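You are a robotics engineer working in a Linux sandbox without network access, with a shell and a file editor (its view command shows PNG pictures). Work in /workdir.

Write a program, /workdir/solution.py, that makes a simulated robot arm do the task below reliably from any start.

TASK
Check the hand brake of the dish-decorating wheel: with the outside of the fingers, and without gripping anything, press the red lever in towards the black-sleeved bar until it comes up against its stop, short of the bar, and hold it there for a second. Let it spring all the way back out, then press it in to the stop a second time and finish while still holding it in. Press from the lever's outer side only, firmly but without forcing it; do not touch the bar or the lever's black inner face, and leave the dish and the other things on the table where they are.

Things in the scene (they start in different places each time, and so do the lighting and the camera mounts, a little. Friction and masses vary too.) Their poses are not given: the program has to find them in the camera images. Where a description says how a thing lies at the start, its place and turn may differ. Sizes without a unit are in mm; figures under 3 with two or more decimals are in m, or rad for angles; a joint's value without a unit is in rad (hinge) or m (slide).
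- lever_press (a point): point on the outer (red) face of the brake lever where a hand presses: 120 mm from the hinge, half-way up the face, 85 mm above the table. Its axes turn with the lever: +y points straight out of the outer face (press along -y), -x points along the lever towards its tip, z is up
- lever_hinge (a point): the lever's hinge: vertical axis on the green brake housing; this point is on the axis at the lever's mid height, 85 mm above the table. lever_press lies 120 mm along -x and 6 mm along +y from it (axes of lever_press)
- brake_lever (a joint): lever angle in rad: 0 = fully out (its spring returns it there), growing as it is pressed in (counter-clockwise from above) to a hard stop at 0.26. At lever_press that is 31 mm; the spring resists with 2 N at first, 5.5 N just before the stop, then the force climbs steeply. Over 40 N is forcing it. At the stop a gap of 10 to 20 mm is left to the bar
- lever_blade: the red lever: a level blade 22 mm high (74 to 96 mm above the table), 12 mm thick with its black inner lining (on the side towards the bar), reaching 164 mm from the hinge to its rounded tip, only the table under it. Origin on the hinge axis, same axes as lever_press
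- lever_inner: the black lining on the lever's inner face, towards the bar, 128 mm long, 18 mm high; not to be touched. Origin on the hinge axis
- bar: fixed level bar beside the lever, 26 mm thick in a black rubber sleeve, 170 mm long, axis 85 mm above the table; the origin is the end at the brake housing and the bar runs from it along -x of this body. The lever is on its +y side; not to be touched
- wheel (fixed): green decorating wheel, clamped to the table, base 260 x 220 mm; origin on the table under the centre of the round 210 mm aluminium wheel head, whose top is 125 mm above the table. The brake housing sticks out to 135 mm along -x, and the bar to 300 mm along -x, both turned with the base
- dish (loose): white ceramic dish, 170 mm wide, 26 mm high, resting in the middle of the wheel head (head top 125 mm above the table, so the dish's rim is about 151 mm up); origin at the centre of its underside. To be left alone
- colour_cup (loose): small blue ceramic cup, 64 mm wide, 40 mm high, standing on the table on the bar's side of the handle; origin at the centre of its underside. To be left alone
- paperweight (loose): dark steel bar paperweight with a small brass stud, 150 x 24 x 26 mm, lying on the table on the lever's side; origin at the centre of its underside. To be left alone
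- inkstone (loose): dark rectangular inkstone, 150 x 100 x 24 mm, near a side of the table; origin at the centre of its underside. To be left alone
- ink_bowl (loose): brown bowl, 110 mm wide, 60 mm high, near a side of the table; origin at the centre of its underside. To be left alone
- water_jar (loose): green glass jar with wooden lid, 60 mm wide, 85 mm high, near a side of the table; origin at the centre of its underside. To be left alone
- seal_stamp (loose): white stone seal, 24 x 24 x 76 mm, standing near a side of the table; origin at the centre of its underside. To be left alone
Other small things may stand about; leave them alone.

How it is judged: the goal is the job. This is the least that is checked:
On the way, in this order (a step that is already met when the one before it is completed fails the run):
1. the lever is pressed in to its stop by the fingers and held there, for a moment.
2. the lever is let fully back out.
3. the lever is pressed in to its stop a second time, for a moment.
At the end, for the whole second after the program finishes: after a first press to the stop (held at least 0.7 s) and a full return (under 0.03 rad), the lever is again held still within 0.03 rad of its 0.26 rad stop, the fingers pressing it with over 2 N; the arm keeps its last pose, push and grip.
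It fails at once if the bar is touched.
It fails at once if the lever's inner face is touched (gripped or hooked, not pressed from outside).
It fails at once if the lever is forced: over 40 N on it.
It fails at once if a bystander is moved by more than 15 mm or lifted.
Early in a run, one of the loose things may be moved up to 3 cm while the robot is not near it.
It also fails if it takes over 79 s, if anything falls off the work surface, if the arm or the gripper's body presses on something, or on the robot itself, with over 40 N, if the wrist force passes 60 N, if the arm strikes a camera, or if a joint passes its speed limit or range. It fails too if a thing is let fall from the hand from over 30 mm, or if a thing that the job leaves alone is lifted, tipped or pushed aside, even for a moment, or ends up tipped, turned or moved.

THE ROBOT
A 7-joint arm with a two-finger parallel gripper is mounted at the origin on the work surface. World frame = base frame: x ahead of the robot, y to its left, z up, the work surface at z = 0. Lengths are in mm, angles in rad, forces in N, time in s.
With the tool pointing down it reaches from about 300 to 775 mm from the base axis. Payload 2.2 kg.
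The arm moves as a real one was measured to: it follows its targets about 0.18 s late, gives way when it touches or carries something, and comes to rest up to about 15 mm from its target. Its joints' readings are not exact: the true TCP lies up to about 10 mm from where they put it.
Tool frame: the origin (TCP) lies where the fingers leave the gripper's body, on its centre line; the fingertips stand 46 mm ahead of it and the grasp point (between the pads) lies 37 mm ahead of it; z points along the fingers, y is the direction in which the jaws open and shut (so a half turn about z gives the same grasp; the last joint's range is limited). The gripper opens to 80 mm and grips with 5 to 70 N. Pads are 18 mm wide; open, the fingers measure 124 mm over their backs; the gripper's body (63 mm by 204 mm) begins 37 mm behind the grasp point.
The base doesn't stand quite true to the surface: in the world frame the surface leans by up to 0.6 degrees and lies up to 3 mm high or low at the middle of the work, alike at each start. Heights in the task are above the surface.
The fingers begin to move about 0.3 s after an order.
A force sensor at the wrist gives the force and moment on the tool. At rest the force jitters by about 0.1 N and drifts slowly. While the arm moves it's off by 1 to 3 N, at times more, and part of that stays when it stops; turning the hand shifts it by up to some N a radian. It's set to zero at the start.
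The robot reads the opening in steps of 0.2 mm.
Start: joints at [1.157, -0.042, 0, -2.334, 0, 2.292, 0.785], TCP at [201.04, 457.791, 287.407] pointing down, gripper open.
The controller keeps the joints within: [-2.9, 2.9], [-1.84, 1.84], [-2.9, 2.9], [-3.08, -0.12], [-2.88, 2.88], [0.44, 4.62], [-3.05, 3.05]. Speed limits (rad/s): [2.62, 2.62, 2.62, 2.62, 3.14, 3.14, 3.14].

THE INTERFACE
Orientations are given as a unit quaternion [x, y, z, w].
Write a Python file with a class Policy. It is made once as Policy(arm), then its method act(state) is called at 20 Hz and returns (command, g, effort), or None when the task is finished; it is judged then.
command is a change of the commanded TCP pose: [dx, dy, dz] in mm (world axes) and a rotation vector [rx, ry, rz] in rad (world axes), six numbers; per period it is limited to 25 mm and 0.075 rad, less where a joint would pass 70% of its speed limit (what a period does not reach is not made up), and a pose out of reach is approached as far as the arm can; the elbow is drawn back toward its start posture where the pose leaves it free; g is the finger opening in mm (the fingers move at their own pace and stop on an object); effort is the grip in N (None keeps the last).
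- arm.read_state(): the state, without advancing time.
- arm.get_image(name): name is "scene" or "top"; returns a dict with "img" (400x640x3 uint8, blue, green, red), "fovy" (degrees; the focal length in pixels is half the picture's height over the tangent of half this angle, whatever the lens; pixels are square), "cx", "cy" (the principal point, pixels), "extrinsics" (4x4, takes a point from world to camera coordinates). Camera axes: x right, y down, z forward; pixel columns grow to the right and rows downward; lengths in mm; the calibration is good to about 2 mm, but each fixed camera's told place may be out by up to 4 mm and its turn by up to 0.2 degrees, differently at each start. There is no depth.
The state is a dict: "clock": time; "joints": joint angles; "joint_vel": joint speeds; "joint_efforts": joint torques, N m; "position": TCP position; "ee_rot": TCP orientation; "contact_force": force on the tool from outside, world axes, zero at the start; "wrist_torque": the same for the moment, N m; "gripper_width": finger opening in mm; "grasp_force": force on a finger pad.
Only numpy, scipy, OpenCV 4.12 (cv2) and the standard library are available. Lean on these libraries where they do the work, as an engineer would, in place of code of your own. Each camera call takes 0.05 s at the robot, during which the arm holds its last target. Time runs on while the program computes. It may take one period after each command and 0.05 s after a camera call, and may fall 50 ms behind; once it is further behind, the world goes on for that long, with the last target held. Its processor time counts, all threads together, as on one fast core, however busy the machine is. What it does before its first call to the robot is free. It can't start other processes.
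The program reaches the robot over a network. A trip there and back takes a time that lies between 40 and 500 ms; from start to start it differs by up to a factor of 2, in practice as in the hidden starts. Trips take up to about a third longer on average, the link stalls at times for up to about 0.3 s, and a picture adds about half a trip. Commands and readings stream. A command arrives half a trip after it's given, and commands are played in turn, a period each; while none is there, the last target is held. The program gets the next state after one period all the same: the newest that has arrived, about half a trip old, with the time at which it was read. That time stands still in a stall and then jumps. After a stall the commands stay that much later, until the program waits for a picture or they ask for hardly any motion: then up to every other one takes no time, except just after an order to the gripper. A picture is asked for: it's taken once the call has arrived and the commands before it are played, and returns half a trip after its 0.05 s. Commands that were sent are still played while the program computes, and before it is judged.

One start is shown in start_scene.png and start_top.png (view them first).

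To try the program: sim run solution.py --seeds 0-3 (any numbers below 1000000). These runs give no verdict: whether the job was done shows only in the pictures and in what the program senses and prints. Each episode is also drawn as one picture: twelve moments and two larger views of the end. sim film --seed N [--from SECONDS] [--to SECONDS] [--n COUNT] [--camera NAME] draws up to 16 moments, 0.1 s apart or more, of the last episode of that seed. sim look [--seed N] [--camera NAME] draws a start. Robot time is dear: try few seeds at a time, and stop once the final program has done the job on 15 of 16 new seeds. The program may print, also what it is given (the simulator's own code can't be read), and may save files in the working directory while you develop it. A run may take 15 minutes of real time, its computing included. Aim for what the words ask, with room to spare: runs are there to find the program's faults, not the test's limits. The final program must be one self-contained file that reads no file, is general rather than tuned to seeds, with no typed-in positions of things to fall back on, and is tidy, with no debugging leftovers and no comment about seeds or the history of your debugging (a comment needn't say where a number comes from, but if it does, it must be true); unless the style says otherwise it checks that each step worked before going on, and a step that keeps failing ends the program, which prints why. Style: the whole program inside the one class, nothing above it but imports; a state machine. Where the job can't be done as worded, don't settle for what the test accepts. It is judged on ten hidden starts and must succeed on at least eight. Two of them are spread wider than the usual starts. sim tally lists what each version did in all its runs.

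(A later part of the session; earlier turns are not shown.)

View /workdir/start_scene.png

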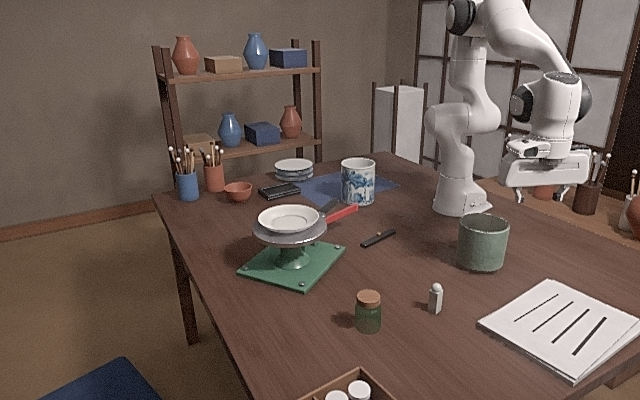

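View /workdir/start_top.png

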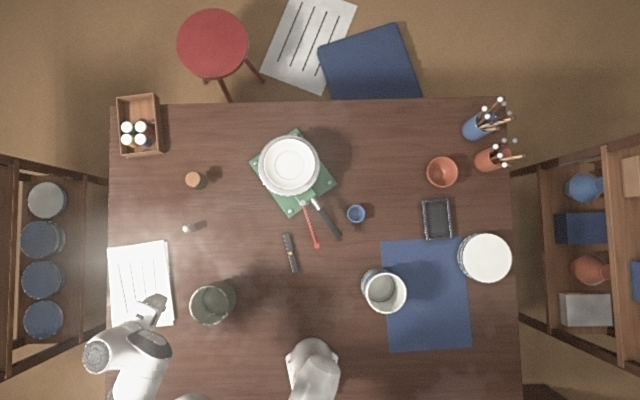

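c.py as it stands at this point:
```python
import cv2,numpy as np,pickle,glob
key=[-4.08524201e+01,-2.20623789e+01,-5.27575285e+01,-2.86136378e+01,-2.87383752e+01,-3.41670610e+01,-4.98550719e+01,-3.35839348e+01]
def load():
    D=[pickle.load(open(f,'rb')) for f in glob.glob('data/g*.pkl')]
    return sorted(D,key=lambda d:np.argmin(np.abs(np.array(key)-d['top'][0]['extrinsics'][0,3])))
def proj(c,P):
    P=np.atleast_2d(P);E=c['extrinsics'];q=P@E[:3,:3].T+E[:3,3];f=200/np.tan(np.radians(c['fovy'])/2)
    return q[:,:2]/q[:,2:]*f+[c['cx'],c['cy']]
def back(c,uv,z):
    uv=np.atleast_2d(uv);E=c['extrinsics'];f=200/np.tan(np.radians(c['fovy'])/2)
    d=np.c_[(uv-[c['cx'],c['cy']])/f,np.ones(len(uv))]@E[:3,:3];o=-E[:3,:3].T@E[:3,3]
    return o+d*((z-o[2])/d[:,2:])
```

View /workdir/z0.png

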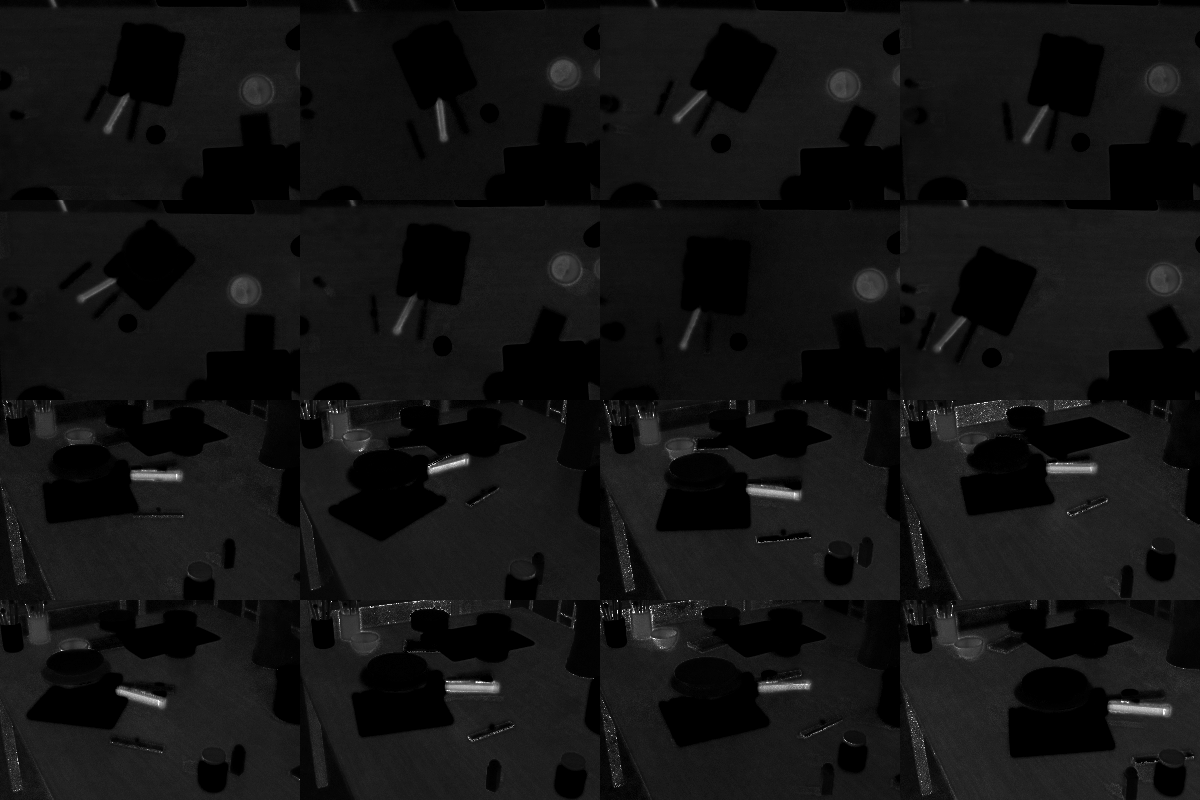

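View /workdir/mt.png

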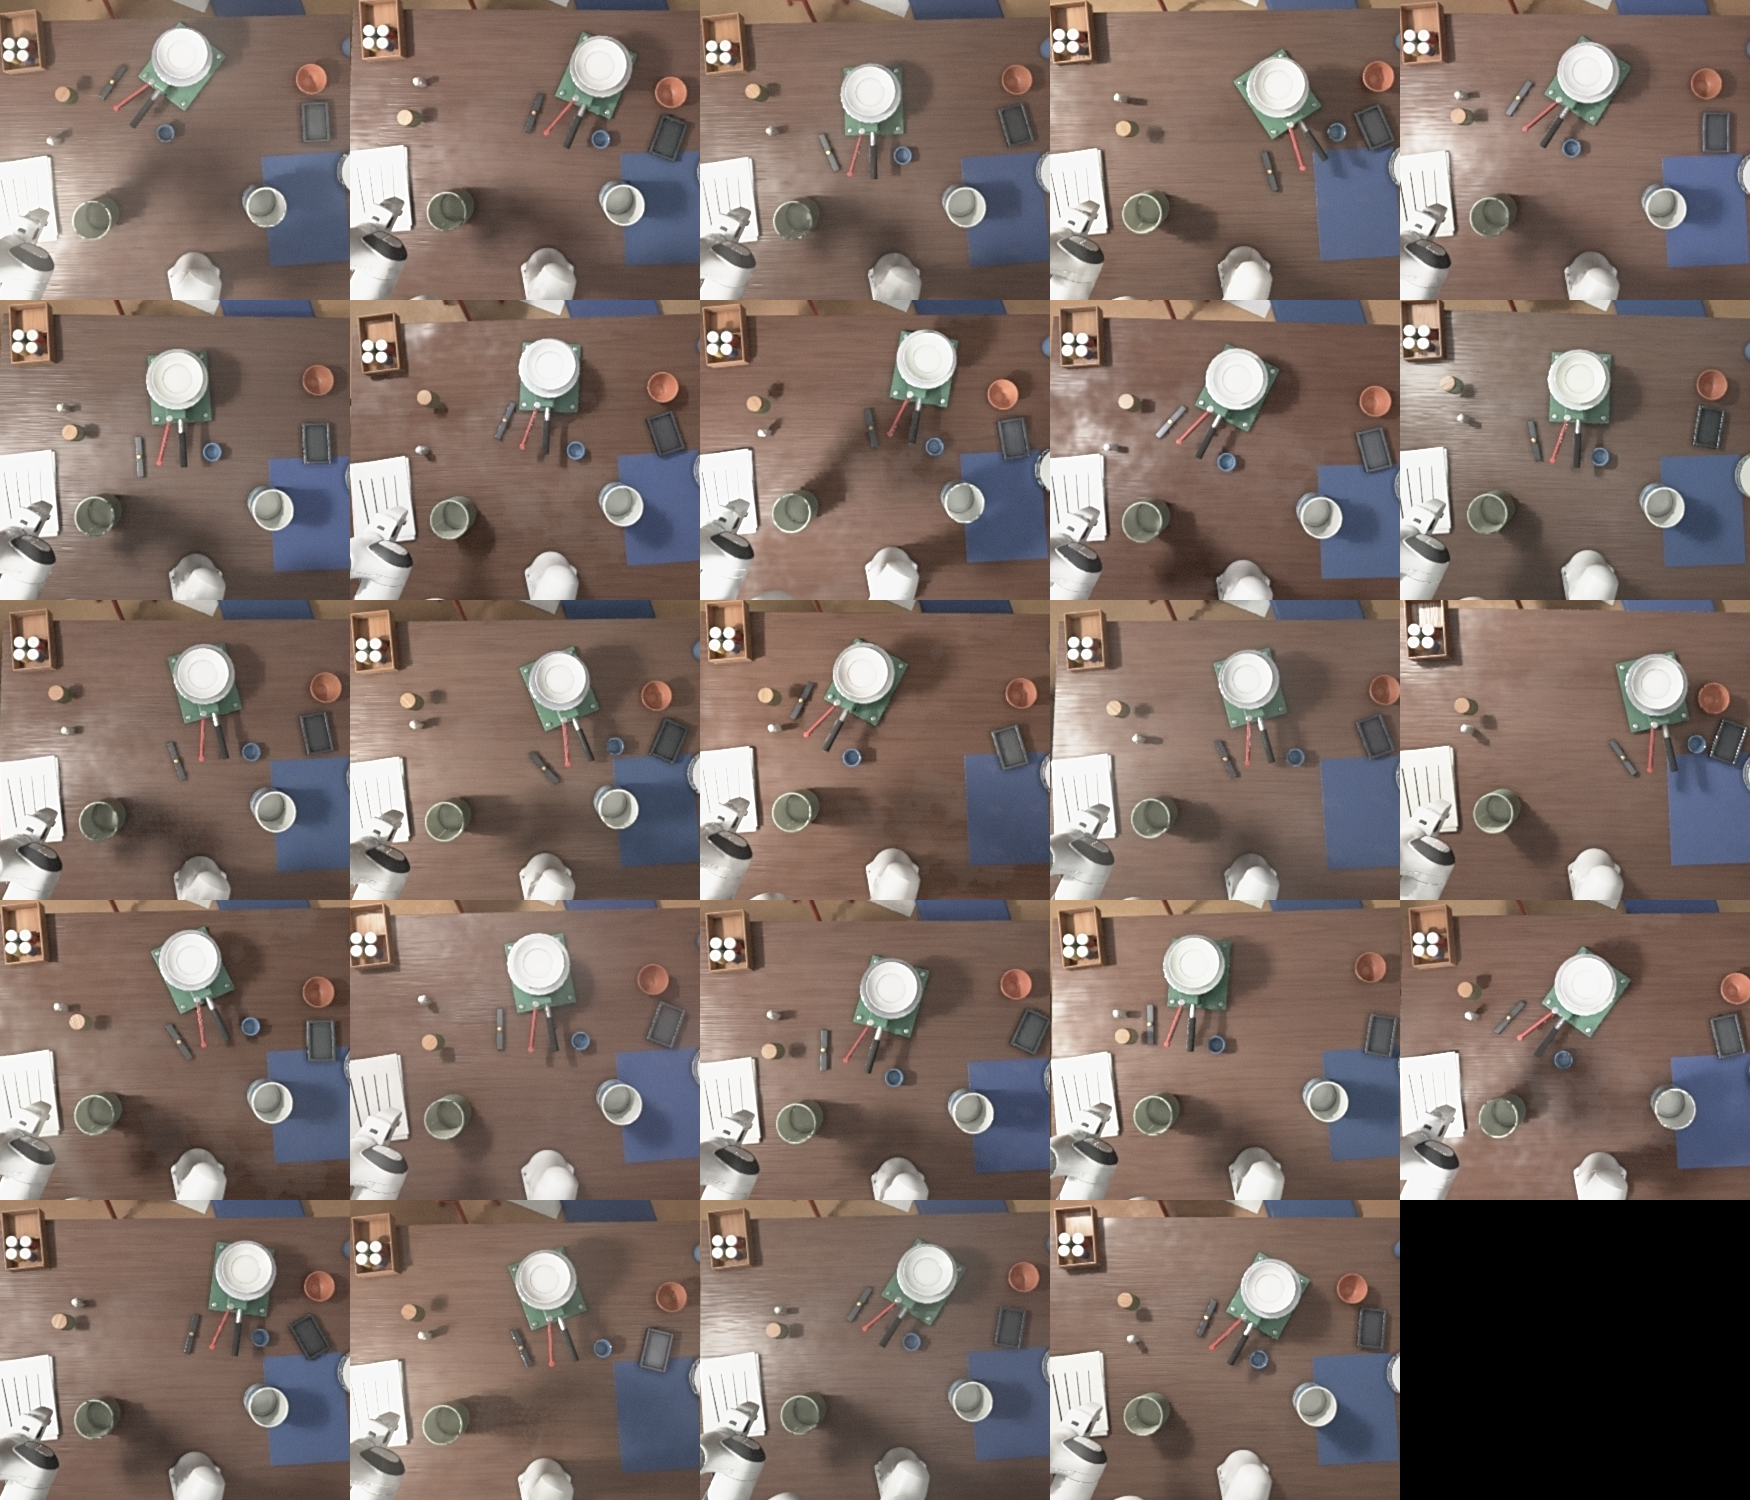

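```bash
cd /workdir; cat > exp1.py <<'E'
import cv2, pickle, numpy as np
from scipy.spatial.transform import Rotation as R
class Policy:
    def __init__(s,arm):
        s.arm=arm; s.g=s.run(); s.log=[]; s.pics=[]; s.cmd=np.zeros(3); s.tag=''
    def act(s,st):
        s.st=st
        try: c=next(s.g)
        except StopIteration:
            pickle.dump(dict(log=s.log,pics=s.pics,geo=s.geo),open(f'/workdir/data/e{s.pics[0][1]["extrinsics"][0,3]:.2f}.pkl','wb'))
            return None
        s.cmd=s.cmd+c[:3]
        s.log.append((s.tag,s.cmd.copy(),st))
        return c,0.,20.
    def pic(s,n):
        c=s.arm.get_image(n); s.pics.append((s.tag,c,s.arm.read_state(),n)); return c
    def back(s,c,uv,z):
        E=c['extrinsics'];f=200/np.tan(np.radians(c['fovy'])/2)
        d=np.c_[(uv-[c['cx'],c['cy']])/f,np.ones(len(uv))]@E[:3,:3];o=-E[:3,:3].T@E[:3,3]
        return (o+d*((z-o[2])/d[:,2:]))[:,:2]
    def find(s,c):
        b,g,r=cv2.GaussianBlur(c['img'].astype(np.float32),(0,0),.7).transpose(2,0,1)
        red=(r-g-abs(g-b))/(r+g+b+30)
        top=cv2.morphologyEx(np.maximum(red,0),cv2.MORPH_TOPHAT,np.ones((11,11),np.uint8))
        n,lab,stt,_=cv2.connectedComponentsWithStats((top>.06).astype(np.uint8))
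        green=s.back(c,np.argwhere(g>r+10)[:,::-1],50)
        best=None
        for i in range(1,n):
            if not 60<stt[i,4]<600: continue
            uv=np.argwhere(lab==i)[:,::-1];w=top[lab==i];P=s.back(c,uv,96)
            m=np.average(P,0,w);ev,V=np.linalg.eigh(np.cov(P.T,aweights=w));u=V[:,1]
            t=(P-m)@u
            if not(120<np.ptp(t)<190 and ev[0]<80):continue
            for sg in(1,-1):
                k=(np.linalg.norm(green-(m-sg*u*110),axis=1)<60).sum()
                if best is None or k>best[0]: best=(k,m+sg*u*(sg*t).max(),sg*u,np.ptp(t))
        print(best)
        return best[1]-best[2]*164,best[2]
    def move(s,d,rot,T):
        n=int(T*20);t=np.linspace(0,1,n+1);w=np.diff(t*t*(3-2*t))
        for k in w: yield np.r_[d,rot]*k
    def wait(s,T):
        for _ in range(int(T*20)): yield np.zeros(6)
    def goto(s,p,Rg,T):
        yield from s.move(p-s.st['position'],(Rg*R.from_quat(s.st['ee_rot']).inv()).as_rotvec(),T)
        yield from s.wait(1.3)
        print(s.tag,'err',(p-s.st['position']).round(1),(Rg*R.from_quat(s.st['ee_rot']).inv()).as_rotvec().round(3),s.st['contact_force'].round(1))
    def run(s):
        h,u=s.find(s.pic('top'));s.pic('scene')
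        n=np.array([u[1],-u[0]])
        s.geo=(h,u,n)
        a=np.arctan2(n[1],n[0])+.2
        N=np.array([np.cos(a),np.sin(a),0])
        Rg=R.from_euler('z',a-np.pi/2)*R.from_euler('x',np.pi)
        P=np.r_[h+120*u+6*n,0]
        S=P+N*50
        s.tag='over';yield from s.goto(S+[0,0,200],Rg,3)
        yield from s.goto(S+[0,0,200],Rg,.5)
        s.tag='down';yield from s.goto(S+[0,0,122],Rg,1.5)
        yield from s.goto(S+[0,0,122],Rg,.5)
        s.pic('scene');s.pic('top')
        yield from s.wait(.3)
        f0=s.st['contact_force'].copy()
        s.tag='press'
        for k in range(500):
            f=(s.st['contact_force']-f0)@N
            if f>12: break
            yield np.r_[-N*(.4 if k<130 else .2),0,0,0]
        s.tag='hold';yield from s.wait(2)
        s.pic('scene');s.pic('top')
        s.tag='rel';yield from s.move(N*(N@(S-s.st['position'])+5),[0,0,0],3)
        yield from s.wait(1.3)
        s.pic('scene')
        yield from s.wait(.2)
E
sim run exp1.py --seeds 0-1; ls data pics | tail -20
```

```text
seed 0: ran (43.85 s)
  peaks (forces smoothed over 0.04 s; joint_speed as a share of its limit): {'wrist_N': 13.59, 'joint_speed': 0.13}
  printed:
    (np.int64(446), array([477.31591215,  86.95176126]), array([-0.87276938,  0.48813279]), np.float64(150.27302165307643))
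    over err [7.1 1.1 1.3] [ 0.002 -0.005 -0.02 ] [ 1.5 -2.  -0.1]
    over err [ 0.4 -0.9 -0.4] [-0.011  0.001  0.005] [ 1.3 -1.8 -0.2]
    down err [ 0.1  0.4 -1.2] [ 0.007 -0.009  0.001] [ 1.4 -2.1  0.2]
    down err [-1.3 -0.3 -0.7] [ 0.001 -0.001  0.002] [ 1.4 -2.   0.1]
seed 1: ran (44.33 s)
  peaks (forces smoothed over 0.04 s; joint_speed as a share of its limit): {'wrist_N': 14.39, 'joint_speed': 0.15}
  printed:
    (np.int64(397), array([441.90134505, -29.40213247]), array([-0.99519734, -0.09788897]), np.float64(145.12169504240381))
    over err [ 8.  -0.9 -0.2] [ 0.008 -0.008  0.006] [-1.  -0.2 -0. ]
    over err [ 0.3 -0.2 -0.4] [ 0.002 -0.001  0.004] [-1.  -0.1  0.1]
    down err [-0.9 -0.2 -0.7] [-0.    -0.001 -0.   ] [-0.9 -0.1  0.2]
    down err [-1.  -0.4 -0.6] [-0.006 -0.001  0.002] [-1.  -0.2  0.1]
seed 0 drawn, picture: /workdir/pics/film_10_0.png
seed 1 drawn, picture: /workdir/pics/film_10_1.png
2 run
look_28.png
look_29.png
look_3.png
look_30.png
look_31.png
look_32.png
look_33.png
look_34.png
look_35.png
look_36.png
look_37.png
look_38.png
look_39.png
look_4.png
look_40.png
look_5.png
look_6.png
look_7.png
look_8.png
look_9.png
```

```bash
cd /workdir; python3 -c "import matplotlib; print(matplotlib.__version__)"; cat > a1.py <<'E'
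from c import *
from scipy.spatial.transform import Rotation as R
rows=[]
for f in sorted(glob.glob('data/e*.pkl')):
    d=pickle.load(open(f,'rb'));h,u,n=d['geo'];a=np.arctan2(n[1],n[0])+.2
    N=np.array([np.cos(a),np.sin(a),0]);U=np.cross([0,0,1],N);P=np.r_[h+120*u+6*n,0]
    L=[l for l in d['log'] if l[0] in('press','hold','rel')];c0=L[0][1];f0=L[0][2]['contact_force'];t0=L[0][2]['wrist_torque'];p0=L[0][2]['position']
    B=np.array([N,U,[0,0,1]]);print(f)
    for t,c,s in L[::6]:
        print(t,'%.2f'%s['clock'],'cmd %.1f'%((c-c0+p0-P)@N),(B@(s['position']-P)).round(1),(B@(s['contact_force']-f0)).round(1),(B@(s['wrist_torque']-t0)).round(2),round(s['gripper_width'],1), (B@(R.from_quat(s['ee_rot'])*R.from_quat(L[0][2]['ee_rot']).inv()).as_rotvec()).round(3))
    r=[]
    for t,c,s,nm in d['pics']:
        if nm=='scene':
            x,y=proj(c,P+[0,0,85])[0].astype(int)
            r.append(cv2.resize(c['img'][y-55:y+25,x-50:x+50],None,fx=4.5,fy=4.5,interpolation=cv2.INTER_CUBIC))
    rows.append(np.hstack(r))
cv2.imwrite('z0.png',np.vstack(rows))
E
python3 a1.py
```

View /workdir/z0.png

View /workdir/pics/film_10_0.png

```text
data/e-22.06.pkl
press 13.73 cmd 50.2 [ 50.2  -1.1 122.6] [0. 0. 0.] [0. 0. 0.] 0.5 [0. 0. 0.]
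press 14.03 cmd 47.8 [ 50.2  -1.  122.6] [ 0.1 -0.1 -0.1] [-0.01  0.   -0.01] 0.5 [ 0. -0. -0.]
press 14.21 cmd 45.4 [ 50.2  -1.1 122.6] [0.  0.  0.1] [-0.   -0.   -0.01] 0.5 [-0. -0. -0.]
press 14.59 cmd 43.0 [ 48.6  -0.7 122.6] [ 0.2 -0.  -0.3] [0.   0.01 0.  ] 0.5 [-0.    -0.001 -0.004]
press 14.90 cmd 40.6 [ 46.6  -0.2 122.6] [ 0.1 -0.1 -0.2] [-0.  0. -0.] 0.5 [-0.    -0.001 -0.006]
press 15.23 cmd 38.2 [4.460e+01 1.000e-01 1.227e+02] [ 0.3  0.2 -0.1] [ 0.    0.   -0.01] 0.5 [-0.001 -0.001 -0.006]
press 15.52 cmd 35.8 [ 42.3   0.2 122.9] [ 0.3 -0.1 -0.1] [ 0.01  0.   -0.  ] 0.5 [-0.002 -0.001 -0.006]
press 15.80 cmd 33.4 [4.010e+01 1.000e-01 1.229e+02] [ 0.2 -0.  -0.5] [ 0.01  0.   -0.  ] 0.5 [-0.002 -0.001 -0.006]
press 16.11 cmd 31.0 [3.760e+01 1.000e-01 1.228e+02] [-0.2  0.5 -0.4] [ 0.  0. -0.] 0.5 [-0.003 -0.001 -0.007]
press 16.43 cmd 28.6 [ 35.1   0.  122.8] [ 0.2  0.1 -0.1] [ 0.01  0.   -0.  ] 0.5 [-0.003 -0.001 -0.007]
press 16.71 cmd 26.2 [ 3.300e+01 -1.000e-01  1.228e+02] [ 0.3  0.1 -0.3] [ 0.01  0.01 -0.  ] 0.5 [-0.004 -0.001 -0.007]
press 17.03 cmd 23.8 [ 3.040e+01 -1.000e-01  1.227e+02] [ 0.  -0.  -0.1] [ 0.01  0.   -0.01] 0.5 [-0.005 -0.    -0.007]
press 17.29 cmd 21.4 [ 28.3  -0.2 122.7] [ 0.  -0.  -0.2] [ 0.01  0.   -0.01] 0.5 [-0.005 -0.    -0.007]
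press 17.63 cmd 19.0 [ 25.6  -0.2 122.7] [ 0.2  0.1 -0.2] [0. 0. 0.] 0.5 [-0.006 -0.    -0.007]
press 17.93 cmd 16.6 [ 23.3  -0.3 122.6] [ 0.6 -0.3 -0.2] [ 0.01 -0.    0.  ] 0.5 [-0.007  0.    -0.007]
press 18.23 cmd 14.2 [ 20.9  -0.3 122.6] [ 0.2  0.1 -0. ] [ 0.01  0.   -0.  ] 0.5 [-0.007  0.    -0.007]
press 18.49 cmd 11.8 [ 18.8  -0.4 122.5] [0.4 0.3 0.2] [ 0.02  0.   -0.  ] 0.5 [-0.008  0.    -0.007]
press 18.83 cmd 9.4 [ 16.1  -0.5 122.5] [ 0.4  0.2 -0.1] [ 0.01  0.   -0.  ] 0.5 [-0.009  0.001 -0.007]
press 19.12 cmd 7.0 [ 13.8  -0.5 122.5] [-0.2  0.4 -0.5] [ 0.01  0.   -0.  ] 0.5 [-0.009  0.001 -0.007]
press 19.31 cmd 4.6 [ 12.3  -0.6 122.5] [-0.2 -0.2 -0.2] [ 0.02  0.01 -0.  ] 0.5 [-0.01   0.001 -0.007]
press 19.71 cmd 2.2 [  9.2  -0.6 122.4] [-0.1  0.4  0. ] [ 0.02  0.   -0.01] 0.5 [-0.011  0.001 -0.007]
press 20.04 cmd -0.2 [  6.5  -0.7 122.3] [ 0.3  0.3 -0.1] [ 0.02 -0.   -0.01] 0.5 [-0.012  0.002 -0.007]
press 20.32 cmd -2.0 [  5.9  -0.7 122.2] [1.5 0.4 0.1] [ 0.1  -0.26 -0.02] 0.5 [-0.012  0.001 -0.007]
press 20.59 cmd -3.2 [  5.6  -0.7 122.2] [1.9 0.6 0.3] [ 0.11 -0.39 -0.02] 0.5 [-0.012  0.001 -0.006]
press 20.83 cmd -4.4 [  4.2  -0.3 122.2] [1.9 1.  0.6] [ 0.17 -0.41 -0.03] 0.5 [-0.012  0.001 -0.006]
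press 21.19 cmd -5.6 [  2.6   0.  122.1] [2.5 1.  0.5] [ 0.22 -0.44 -0.04] 0.5 [-0.012  0.001 -0.006]
press 21.44 cmd -6.8 [  1.9   0.2 122.1] [2.4 1.2 0.7] [ 0.25 -0.46 -0.04] 0.5 [-0.012  0.    -0.006]
press 21.83 cmd -8.0 [  0.6   0.5 122.1] [2.7 1.3 1.1] [ 0.3  -0.49 -0.04] 0.5 [-0.013  0.    -0.006]
press 22.12 cmd -9.2 [ -0.3   0.7 122.1] [2.9 1.5 0.7] [ 0.33 -0.5  -0.04] 0.5 [-0.013  0.    -0.006]
press 22.40 cmd -10.4 [ -1.3   0.8 122.2] [3.1 1.7 1.1] [ 0.36 -0.53 -0.05] 0.5 [-0.013  0.    -0.006]
press 22.71 cmd -11.6 [ -2.3   1.  122.1] [2.9 1.9 1.1] [ 0.4  -0.54 -0.05] 0.5 [-0.013  0.    -0.006]
press 23.01 cmd -12.8 [ -3.3   1.2 122.1] [3.2 1.8 1.4] [ 0.42 -0.56 -0.05] 0.5 [-0.013  0.    -0.007]
press 23.28 cmd -14.0 [ -4.3   1.4 122.1] [3.6 2.2 1.5] [ 0.44 -0.59 -0.04] 0.5 [-0.014  0.    -0.007]
press 23.58 cmd -15.2 [ -5.3   1.6 122.1] [3.6 2.5 1.5] [ 0.48 -0.6  -0.04] 0.5 [-0.014  0.    -0.007]
press 23.94 cmd -16.4 [ -6.5   1.8 122.1] [3.4 2.  1.4] [ 0.5  -0.62 -0.05] 0.5 [-0.013 -0.    -0.007]
press 24.23 cmd -17.6 [ -7.4   1.9 122.1] [3.6 2.5 1.5] [ 0.52 -0.63 -0.05] 0.5 [-0.013 -0.    -0.007]
press 24.52 cmd -18.8 [ -8.4   2.  122.1] [3.8 2.3 1.2] [ 0.54 -0.66 -0.05] 0.5 [-0.013 -0.    -0.007]
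press 24.84 cmd -20.0 [ -9.5   2.1 122.1] [3.8 2.7 1.7] [ 0.55 -0.67 -0.05] 0.5 [-0.012 -0.001 -0.007]
press 25.07 cmd -21.2 [-10.3   2.2 122. ] [3.7 2.5 1.8] [ 0.57 -0.68 -0.05] 0.5 [-0.012 -0.001 -0.007]
press 25.31 cmd -22.4 [-11.1   2.3 122.1] [3.7 2.5 1.7] [ 0.58 -0.7  -0.06] 0.5 [-0.012 -0.001 -0.007]
press 25.61 cmd -23.6 [-12.1   2.4 122. ] [4.1 2.6 1.8] [ 0.59 -0.72 -0.06] 0.5 [-0.012 -0.001 -0.007]
press 26.02 cmd -24.8 [-13.4   2.5 122.1] [4.2 2.8 1.6] [ 0.6  -0.74 -0.06] 0.5 [-0.011 -0.001 -0.007]
press 26.32 cmd -26.0 [-14.4   2.6 122. ] [4.2 2.6 1.7] [ 0.62 -0.76 -0.05] 0.5 [-0.011 -0.002 -0.006]
press 26.62 cmd -27.2 [-15.4   2.7 122. ] [4.4 3.1 1.6] [ 0.64 -0.79 -0.04] 0.5 [-0.011 -0.002 -0.006]
press 26.80 cmd -28.4 [-16.    2.7 122.1] [4.2 3.3 1.9] [ 0.65 -0.8  -0.05] 0.5 [-0.011 -0.002 -0.006]
press 27.20 cmd -29.6 [-17.2   2.8 122. ] [4.4 3.1 1.9] [ 0.66 -0.82 -0.04] 0.5 [-0.01  -0.002 -0.006]
press 27.48 cmd -30.8 [-18.1   2.8 122. ] [4.8 3.2 1.8] [ 0.67 -0.85 -0.04] 0.5 [-0.01  -0.002 -0.005]
press 27.82 cmd -32.0 [-19.2   2.9 122. ] [4.9 3.5 2.3] [ 0.68 -0.87 -0.03] 0.5 [-0.01  -0.003 -0.005]
press 28.11 cmd -33.2 [-20.1   2.9 122. ] [4.9 3.2 2. ] [ 0.69 -0.89 -0.02] 0.5 [-0.009 -0.003 -0.005]
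press 28.44 cmd -34.4 [-21.3   3.  122. ] [4.8 3.1 1.8] [ 0.68 -0.91 -0.02] 0.5 [-0.009 -0.003 -0.005]
press 28.68 cmd -35.6 [-22.   3. 122.] [4.9 3.3 1.9] [ 0.68 -0.93 -0.02] 0.5 [-0.009 -0.003 -0.005]
press 28.97 cmd -36.8 [-23.   3. 122.] [5.  3.4 1.9] [ 0.69 -0.95 -0.02] 0.5 [-0.009 -0.003 -0.004]
press 29.30 cmd -38.0 [-24.1   3.1 122. ] [5.2 3.4 1.8] [ 0.69 -0.97 -0.02] 0.5 [-0.009 -0.003 -0.004]
press 29.62 cmd -39.2 [-25.2   3.1 122. ] [5.3 3.4 2. ] [ 0.69 -0.98 -0.01] 0.5 [-0.009 -0.003 -0.004]
press 29.93 cmd -40.4 [-26.3   3.1 122. ] [5.3 3.5 1.9] [ 0.7  -1.   -0.02] 0.5 [-0.008 -0.004 -0.004]
press 30.11 cmd -41.6 [-26.9   3.1 122. ] [5.4 3.7 2.2] [ 0.71 -1.01 -0.02] 0.5 [-0.008 -0.004 -0.004]
press 30.50 cmd -42.8 [-27.7   3.1 122. ] [6.1 3.5 2.2] [ 0.71 -1.11 -0.02] 0.5 [-0.008 -0.004 -0.003]
press 30.77 cmd -44.0 [-27.8   3.1 122. ] [6.7 3.8 2.3] [ 0.74 -1.21 -0.  ] 0.5 [-0.007 -0.005 -0.003]
press 31.11 cmd -45.2 [-27.9   3.1 122. ] [7.2 3.7 2.2] [ 0.74 -1.32 -0.01] 0.5 [-0.006 -0.005 -0.002]
press 31.37 cmd -46.4 [-28.    3.1 122.1] [7.8 3.7 2.6] [ 0.76 -1.42 -0.01] 0.5 [-0.006 -0.006 -0.001]
press 31.73 cmd -47.6 [-28.1   3.1 122.1] [8.3 4.1 2.8] [ 0.78 -1.55 -0.  ] 0.5 [-0.005 -0.007 -0.   ]
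press 32.02 cmd -48.8 [-28.2   3.1 122.1] [8.9 4.  2.7] [ 0.8  -1.64 -0.  ] 0.5 [-0.004 -0.007  0.001]
press 32.33 cmd -50.0 [-28.3   3.1 122.1] [9.3 4.1 2.9] [ 0.82 -1.75 -0.  ] 0.5 [-0.004 -0.008  0.002]
press 32.62 cmd -51.2 [-28.4   3.1 122.1] [10.   4.3  3. ] [ 0.83 -1.85 -0.  ] 0.5 [-0.003 -0.009  0.002]
press 32.81 cmd -52.4 [-28.4   3.1 122.1] [10.3  4.2  3.2] [ 0.84 -1.93 -0.  ] 0.5 [-0.002 -0.009  0.003]
press 33.23 cmd -53.6 [-28.6   3.1 122.1] [10.9  4.5  3.5] [ 0.87 -2.07 -0.  ] 0.5 [-0.001 -0.01   0.004]
press 33.52 cmd -54.8 [-28.7   3.1 122.2] [11.8  4.6  3.4] [ 0.88 -2.19 -0.  ] 0.5 [-0.001 -0.011  0.005]
hold 33.77 cmd -55.8 [-28.8   3.1 122.2] [12.1  4.7  3.5] [ 0.89 -2.27 -0.  ] 0.5 [ 0.    -0.011  0.005]
hold 34.13 cmd -55.8 [-28.9   3.1 122.2] [12.6  4.8  3.7] [ 0.91 -2.39 -0.  ] 0.5 [ 0.001 -0.012  0.006]
hold 34.37 cmd -55.8 [-29.    3.1 122.2] [12.9  4.9  3.8] [ 0.92 -2.47  0.  ] 0.5 [ 0.001 -0.013  0.007]
hold 34.72 cmd -55.8 [-29.    3.1 122.2] [13.2  4.8  3.8] [ 0.93 -2.5  -0.  ] 0.5 [ 0.002 -0.013  0.007]
hold 35.02 cmd -55.8 [-29.    3.1 122.2] [13.1  4.9  3.9] [ 0.93 -2.51 -0.01] 0.5 [ 0.002 -0.013  0.007]
hold 35.33 cmd -55.8 [-29.    3.1 122.2] [13.   5.   3.9] [ 0.94 -2.5   0.  ] 0.5 [ 0.002 -0.013  0.007]
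hold 35.63 cmd -55.8 [-29.    3.1 122.2] [13.   4.8  3.8] [ 0.94 -2.5  -0.  ] 0.5 [ 0.002 -0.013  0.007]
rel 37.38 cmd -55.2 [-29.    3.1 122.2] [13.1  4.8  3.8] [ 0.94 -2.5  -0.  ] 0.5 [ 0.002 -0.014  0.007]
rel 37.67 cmd -50.7 [-29.    3.1 122.2] [13.2  4.8  3.9] [ 0.94 -2.5  -0.  ] 0.5 [ 0.002 -0.014  0.007]
rel 37.98 cmd -42.7 [-28.9   3.1 122.2] [12.8  5.   3.9] [ 0.97 -2.44 -0.01] 0.5 [ 0.002 -0.014  0.007]
rel 38.23 cmd -32.2 [-28.8   3.1 122.2] [11.9  5.3  4. ] [ 1.06 -2.24 -0.02] 0.5 [ 0.002 -0.014  0.007]
rel 38.58 cmd -20.1 [-28.5   3.  122.2] [9.5 6.6 4. ] [ 1.26 -1.78 -0.04] 0.5 [ 0.002 -0.014  0.008]
rel 38.85 cmd -7.6 [-28.1   2.8 122.2] [6.2 6.7 4.1] [ 1.35 -1.19 -0.05] 0.5 [ 0.002 -0.014  0.008]
rel 39.08 cmd 4.5 [-26.7   2.7 121.9] [5.4 8.8 7.3] [ 1.68 -0.92 -0.08] 0.5 [ 0.003 -0.015  0.011]
rel 39.49 cmd 15.0 [-1.52e+01  1.00e-01  1.21e+02] [4.6 6.2 5.4] [ 1.22 -0.75 -0.11] 0.5 [ 0.006 -0.017  0.022]
rel 39.78 cmd 23.0 [ -6.8  -2.2 120.5] [3.6 4.1 4.4] [ 0.8  -0.6  -0.09] 0.5 [ 0.007 -0.018  0.022]
rel 40.05 cmd 27.5 [  3.1  -5.1 120.1] [1.9 2.8 3.5] [ 0.53 -0.44 -0.06] 0.5 [ 0.006 -0.018  0.022]
rel 40.39 cmd 28.1 [ 10.3  -7.5 119.6] [-0.1  0.1  0.3] [ 0.01  0.04 -0.01] 0.5 [-0.002 -0.014  0.023]
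rel 40.64 cmd 28.1 [ 16.7  -7.8 118.6] [-0.4  0.1 -0.5] [ 0.    0.02 -0.01] 0.5 [-0.001 -0.014  0.023]
rel 40.96 cmd 28.1 [ 21.5  -8.2 117.8] [ 0.1 -0.1  0.2] [-0.    0.02 -0.01] 0.5 [-0.    -0.014  0.023]
rel 41.25 cmd 28.1 [ 22.1  -8.2 117.7] [-0.  -0.2  0.1] [ 0.01  0.03 -0.01] 0.5 [-0.    -0.014  0.023]
rel 41.57 cmd 28.1 [ 22.2  -8.2 117.7] [-0.2 -0.1  0.3] [-0.    0.02 -0.01] 0.5 [-0.    -0.014  0.024]
data/e-40.85.pkl
press 14.05 cmd 50.7 [ 50.7  -1.1 122.7] [0. 0. 0.] [0. 0. 0.] 0.5 [0. 0. 0.]
press 14.32 cmd 48.3 [ 50.7  -1.1 122.7] [ 0.  -0.1  0.1] [-0.01  0.   -0.  ] 0.5 [-0.  0.  0.]
press 14.62 cmd 45.9 [ 50.7  -1.1 122.7] [-0.  -0.2  0.1] [-0.01  0.   -0.  ] 0.5 [0. 0. 0.]
press 14.94 cmd 43.5 [ 49.6  -1.7 122.7] [-0.3 -0.1 -0. ] [-0.  0. -0.] 0.5 [-0.     0.    -0.001]
press 15.25 cmd 41.1 [ 47.7  -2.8 122.7] [ 0.1 -0.1  0.1] [-0.    0.01 -0.  ] 0.5 [-0.     0.001 -0.004]
press 15.57 cmd 38.7 [ 46.4  -3.6 122.7] [-0.1 -0.3  0. ] [-0.    0.01  0.  ] 0.5 [-0.     0.001 -0.006]
press 15.85 cmd 36.3 [ 44.7  -4.6 122.7] [ 0.2 -0.2 -0. ] [-0.01 -0.    0.01] 0.5 [-0.001  0.001 -0.009]
press 16.18 cmd 33.9 [ 42.8  -5.6 122.7] [ 0.1 -0.   0.1] [-0. -0.  0.] 0.5 [-0.001  0.001 -0.012]
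press 16.40 cmd 31.5 [ 41.5  -6.2 122.6] [-0.3  0.2  0.2] [-0. -0. -0.] 0.5 [-0.001  0.002 -0.014]
press 16.73 cmd 29.1 [ 39.2  -6.5 121.8] [ 0.5 -0.1  0.1] [-0.01 -0.   -0.  ] 0.5 [-0.001  0.002 -0.017]
press 17.07 cmd 26.7 [ 36.7  -6.8 121.1] [ 0.  -0.4  0.1] [-0.01  0.    0.  ] 0.5 [-0.001  0.003 -0.02 ]
press 17.34 cmd 24.3 [ 35.1  -7.  120.6] [-0.  -0.3 -0.1] [-0.01 -0.01 -0.  ] 0.5 [-0.001  0.003 -0.022]
press 17.59 cmd 21.9 [ 33.4  -7.1 120. ] [ 0.2 -0.1 -0.3] [-0.    0.01  0.  ] 0.5 [-0.001  0.004 -0.024]
press 17.93 cmd 19.5 [ 31.   -7.4 119.2] [ 0.3 -0.1  0.1] [-0.01 -0.   -0.  ] 0.5 [-0.001  0.004 -0.027]
press 18.26 cmd 17.1 [ 28.7  -7.7 118.5] [-0.1 -0.2 -0.1] [-0.   -0.   -0.01] 0.5 [-0.     0.005 -0.031]
press 18.57 cmd 14.7 [ 26.4  -8.  117.8] [0.  0.  0.3] [-0.01 -0.    0.  ] 0.5 [-0.     0.005 -0.034]
press 18.88 cmd 12.3 [ 24.3  -8.2 117.2] [ 0.2 -0.1 -0.1] [-0.01 -0.   -0.01] 0.5 [-0.     0.005 -0.035]
press 19.15 cmd 9.9 [ 22.2  -8.5 116.6] [-0.2 -0.3  0.1] [-0.01 -0.01 -0.  ] 0.5 [-0.     0.005 -0.035]
press 19.45 cmd 7.5 [ 19.9  -8.8 116. ] [0.1 0.1 0.1] [-0.01 -0.   -0.  ] 0.5 [ 0.     0.006 -0.035]
press 19.77 cmd 5.1 [ 17.5  -9.1 115.3] [ 0.  -0.3  0.2] [-0.01 -0.01 -0.  ] 0.5 [ 0.     0.006 -0.035]
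press 20.06 cmd 2.7 [ 15.2  -9.3 115.1] [ 0.  -0.4 -0.2] [-0.01 -0.01  0.  ] 0.5 [ 0.     0.006 -0.035]
press 20.34 cmd 0.3 [ 13.9  -9.2 115.2] [ 0.7 -0.5 -0.1] [-0.04 -0.15 -0.01] 0.5 [-0.     0.005 -0.034]
press 20.67 cmd -1.5 [ 13.5  -9.1 115.2] [ 2.1 -0.5 -0.4] [-0.04 -0.37 -0.02] 0.5 [-0.001  0.003 -0.033]
press 20.95 cmd -2.7 [ 12.2  -8.9 115.2] [ 2.1  0.1 -0.2] [ 0.03 -0.41 -0.03] 0.5 [-0.001  0.003 -0.033]
press 21.12 cmd -3.9 [ 11.   -8.6 115.2] [ 2.4  0.  -0.2] [ 0.05 -0.44 -0.03] 0.5 [-0.001  0.003 -0.033]
press 21.55 cmd -5.1 [  9.   -8.1 115.2] [ 2.8  0.7 -0.3] [ 0.07 -0.48 -0.04] 0.5 [-0.001  0.003 -0.033]
press 21.84 cmd -6.3 [  8.1  -7.9 115.1] [ 2.9  0.1 -0.2] [ 0.08 -0.5  -0.04] 0.5 [-0.     0.002 -0.033]
press 22.13 cmd -7.5 [  7.2  -7.8 115.1] [ 2.8  0.4 -0.2] [ 0.11 -0.53 -0.04] 0.5 [ 0.     0.002 -0.033]
press 22.48 cmd -8.7 [  6.1  -7.6 115.1] [ 3.   0.3 -0.3] [ 0.12 -0.55 -0.05] 0.5 [ 0.     0.002 -0.032]
press 22.77 cmd -9.9 [  5.1  -7.4 115.1] [ 2.9  0.5 -0.4] [ 0.14 -0.57 -0.04] 0.5 [ 0.001  0.002 -0.032]
press 23.02 cmd -11.1 [  4.3  -7.3 115.1] [ 3.2  0.8 -0.3] [ 0.15 -0.58 -0.05] 0.5 [ 0.001  0.002 -0.032]
press 23.38 cmd -12.3 [  3.2  -7.1 115.1] [ 3.4  0.8 -0.4] [ 0.18 -0.6  -0.05] 0.5 [ 0.001  0.002 -0.032]
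press 23.61 cmd -13.5 [  2.4  -7.  115.1] [ 3.4  0.7 -0.4] [ 0.18 -0.62 -0.07] 0.5 [ 0.001  0.002 -0.032]
press 23.97 cmd -14.7 [  1.3  -6.8 115.1] [ 3.4  0.8 -0.3] [ 0.2  -0.65 -0.06] 0.5 [ 0.001  0.002 -0.032]
press 24.06 cmd -15.9 [  1.   -6.8 115.1] [ 3.5  1.  -0.5] [ 0.21 -0.65 -0.06] 0.5 [ 0.001  0.002 -0.032]
press 24.50 cmd -17.1 [ -0.4  -6.6 115.1] [ 3.3  0.9 -0.3] [ 0.23 -0.69 -0.06] 0.5 [ 0.002  0.001 -0.032]
press 24.79 cmd -18.3 [ -1.2  -6.5 115.1] [ 3.5  1.2 -0.2] [ 0.24 -0.72 -0.06] 0.5 [ 0.002  0.001 -0.031]
press 25.14 cmd -19.5 [ -2.2  -6.4 115.1] [ 3.7  1.1 -0.2] [ 0.25 -0.73 -0.07] 0.5 [ 0.002  0.001 -0.031]
press 25.46 cmd -20.7 [ -3.2  -6.3 115.1] [ 4.1  1.5 -0.4] [ 0.27 -0.77 -0.05] 0.5 [ 0.002  0.001 -0.031]
press 25.70 cmd -21.9 [ -3.9  -6.1 115.1] [ 4.   1.4 -0. ] [ 0.28 -0.78 -0.05] 0.5 [ 0.002  0.001 -0.03 ]
press 26.07 cmd -23.1 [ -5.   -6.  115.1] [4.2 1.3 0.1] [ 0.29 -0.83 -0.04] 0.5 [ 0.002  0.001 -0.03 ]
press 26.38 cmd -24.3 [ -5.9  -5.9 115.1] [ 4.3  1.1 -0.2] [ 0.29 -0.84 -0.04] 0.5 [ 0.002  0.    -0.029]
press 26.59 cmd -25.5 [ -6.6  -5.9 115.1] [ 4.3  1.6 -0.1] [ 0.3  -0.86 -0.04] 0.5 [ 0.002  0.    -0.029]
press 26.92 cmd -26.7 [ -7.6  -5.8 115.1] [ 4.7  1.4 -0.4] [ 0.31 -0.89 -0.03] 0.5 [ 0.002  0.    -0.029]
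press 27.23 cmd -27.9 [ -8.5  -5.7 115.1] [ 4.8  1.6 -0.3] [ 0.31 -0.92 -0.03] 0.5 [ 0.002  0.    -0.028]
press 27.55 cmd -29.1 [ -9.6  -5.6 115.1] [ 5.1  1.5 -0.4] [ 0.32 -0.94 -0.03] 0.5 [ 0.002 -0.    -0.028]
press 27.88 cmd -30.3 [-10.6  -5.6 115.1] [ 4.9  1.6 -0.3] [ 0.33 -0.97 -0.03] 0.5 [ 0.002 -0.    -0.028]
press 28.13 cmd -31.5 [-11.4  -5.5 115.1] [ 5.4  1.7 -0.3] [ 0.33 -0.98 -0.03] 0.5 [ 0.002 -0.    -0.027]
press 28.39 cmd -32.7 [-12.3  -5.5 115.1] [ 5.3  1.7 -0.3] [ 0.33 -1.01 -0.03] 0.5 [ 0.002 -0.    -0.027]
press 28.77 cmd -33.9 [-13.5  -5.4 115. ] [ 5.6  1.8 -0.4] [ 0.34 -1.04 -0.02] 0.5 [ 0.002 -0.001 -0.027]
press 29.02 cmd -35.1 [-14.3  -5.4 115. ] [ 5.9  1.6 -0.3] [ 0.34 -1.06 -0.02] 0.5 [ 0.002 -0.001 -0.027]
press 29.38 cmd -36.3 [-15.4  -5.4 115.1] [ 5.6  1.8 -0.3] [ 0.35 -1.08 -0.03] 0.5 [ 0.002 -0.001 -0.027]
press 29.54 cmd -37.5 [-15.9  -5.4 115. ] [ 6.   1.8 -0.5] [ 0.35 -1.09 -0.03] 0.5 [ 0.002 -0.001 -0.026]
press 29.93 cmd -38.7 [-17.2  -5.4 115.1] [ 6.1  1.6 -0.4] [ 0.34 -1.12 -0.02] 0.5 [ 0.002 -0.001 -0.026]
press 30.15 cmd -39.9 [-17.3  -5.3 115. ] [ 6.3  1.7 -0.4] [ 0.34 -1.21 -0.02] 0.5 [ 0.002 -0.001 -0.025]
press 30.54 cmd -41.1 [-17.5  -5.3 115. ] [ 7.2  1.5 -0.6] [ 0.34 -1.36 -0.01] 0.5 [ 0.001 -0.002 -0.024]
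press 30.79 cmd -42.3 [-17.5  -5.2 115.1] [ 7.8  1.7 -0.6] [ 0.34 -1.45 -0.02] 0.5 [ 0.001 -0.003 -0.024]
press 31.05 cmd -43.5 [-17.6  -5.2 115.1] [ 8.2  1.7 -0.8] [ 0.34 -1.54 -0.01] 0.5 [ 0.    -0.003 -0.023]
press 31.43 cmd -44.7 [-17.7  -5.2 115.1] [ 8.7  1.5 -0.9] [ 0.34 -1.67 -0.01] 0.5 [-0.    -0.004 -0.022]
press 31.74 cmd -45.9 [-17.8  -5.1 115.1] [ 9.5  1.6 -0.9] [ 0.35 -1.78 -0.01] 0.5 [-0.001 -0.005 -0.021]
press 32.03 cmd -47.1 [-17.9  -5.1 115.1] [10.   1.5 -0.9] [ 0.34 -1.88 -0.  ] 0.5 [-0.001 -0.005 -0.02 ]
press 32.38 cmd -48.3 [-18.   -5.1 115.1] [10.5  1.6 -1. ] [ 0.35 -2.01  0.  ] 0.5 [-0.002 -0.006 -0.019]
press 32.57 cmd -49.5 [-18.   -5.1 115.1] [11.   1.6 -1. ] [ 0.35 -2.07  0.  ] 0.5 [-0.002 -0.007 -0.018]
press 32.98 cmd -50.7 [-18.1  -5.  115.2] [11.7  1.6 -1.1] [ 0.35 -2.22  0.01] 0.5 [-0.003 -0.007 -0.017]
hold 33.26 cmd -51.5 [-18.2  -5.  115.1] [12.2  1.4 -1.2] [ 0.36 -2.31  0.01] 0.5 [-0.003 -0.008 -0.016]
hold 33.57 cmd -51.5 [-18.3  -4.9 115.1] [12.8  1.5 -1.3] [ 0.36 -2.42  0.02] 0.5 [-0.004 -0.009 -0.015]
hold 33.82 cmd -51.5 [-18.4  -4.9 115.2] [13.2  1.4 -1.3] [ 0.36 -2.52  0.02] 0.5 [-0.004 -0.009 -0.014]
hold 34.13 cmd -51.5 [-18.4  -4.9 115.2] [13.4  1.6 -1.4] [ 0.36 -2.57  0.02] 0.5 [-0.005 -0.01  -0.013]
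hold 34.39 cmd -51.5 [-18.4  -4.9 115.2] [13.5  1.6 -1.3] [ 0.36 -2.57  0.02] 0.5 [-0.005 -0.01  -0.014]
hold 34.76 cmd -51.5 [-18.4  -4.9 115.2] [13.6  1.5 -1.4] [ 0.36 -2.57  0.02] 0.5 [-0.005 -0.01  -0.014]
hold 34.99 cmd -51.5 [-18.4  -4.9 115.2] [13.5  1.5 -1.5] [ 0.37 -2.58  0.02] 0.5 [-0.005 -0.01  -0.014]
rel 36.88 cmd -50.6 [-18.5  -4.9 115.2] [13.3  1.7 -1.4] [ 0.36 -2.57  0.02] 0.5 [-0.004 -0.01  -0.014]
rel 37.17 cmd -46.1 [-18.5  -4.9 115.2] [13.4  1.5 -1.4] [ 0.36 -2.57  0.02] 0.5 [-0.004 -0.01  -0.014]
rel 37.48 cmd -38.7 [-18.4  -4.9 115.2] [13.2  1.5 -1.4] [ 0.35 -2.54  0.02] 0.5 [-0.004 -0.01  -0.014]
rel 37.78 cmd -29.2 [-18.3  -4.9 115.2] [11.9  0.9 -1.4] [ 0.23 -2.29  0.03] 0.5 [-0.004 -0.01  -0.013]
rel 38.03 cmd -18.5 [-18.1  -4.8 115.2] [10.2  0.2 -1.5] [ 0.08 -1.94  0.03] 0.5 [-0.005 -0.011 -0.013]
rel 38.28 cmd -7.5 [-17.8  -4.7 115.2] [ 7.8 -0.9 -1.5] [-0.1  -1.48  0.04] 0.5 [-0.005 -0.011 -0.013]
rel 38.59 cmd 2.9 [-16.5  -4.5 115.4] [ 5.2 -1.4 -1.4] [-0.19 -1.02  0.04] 0.5 [-0.005 -0.012 -0.01 ]
rel 38.98 cmd 11.8 [ -6.7  -3.9 117.8] [ 4.  -1.4 -0.7] [-0.18 -0.69 -0.02] 0.5 [-0.011 -0.015  0.003]
rel 39.22 cmd 18.3 [ -0.3  -3.9 119.7] [ 3.  -0.5 -0.5] [-0.2  -0.51 -0.  ] 0.5 [-0.016 -0.017  0.002]
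rel 39.58 cmd 21.7 [  8.9  -3.7 122.4] [ 1.8 -1.5 -0.6] [-0.25 -0.29  0.  ] 0.5 [-0.024 -0.02   0.001]
rel 39.85 cmd 21.9 [ 12.8  -1.7 122.2] [-0.3 -0.3  0.2] [ 0.03  0.03 -0.  ] 0.5 [-0.019 -0.017 -0.001]
rel 40.18 cmd 21.9 [ 18.4  -1.4 122.1] [ 0.1 -0.4 -0. ] [ 0.02  0.03 -0.  ] 0.5 [-0.018 -0.016 -0.001]
rel 40.46 cmd 21.9 [ 20.2  -1.5 121.9] [ 0.1 -0.2  0.2] [0.02 0.03 0.  ] 0.5 [-0.018 -0.016 -0.   ]
rel 40.72 cmd 21.9 [ 20.2  -1.6 121.9] [ 0.  -0.1  0.1] [ 0.02  0.02 -0.  ] 0.5 [-0.018 -0.016 -0.   ]
rel 41.84 cmd 21.9 [ 20.6  -1.4 121.9] [ 0.1 -0.1  0.1] [ 0.02  0.02 -0.  ] 0.5 [-0.018 -0.016  0.   ]
Traceback (most recent call last):
  File "<string>", line 1, in <module>
    import matplotlib; print(matplotlib.__version__)
    ^^^^^^^^^^^^^^^^^
ModuleNotFoundError: No module named 'matplotlib'
```

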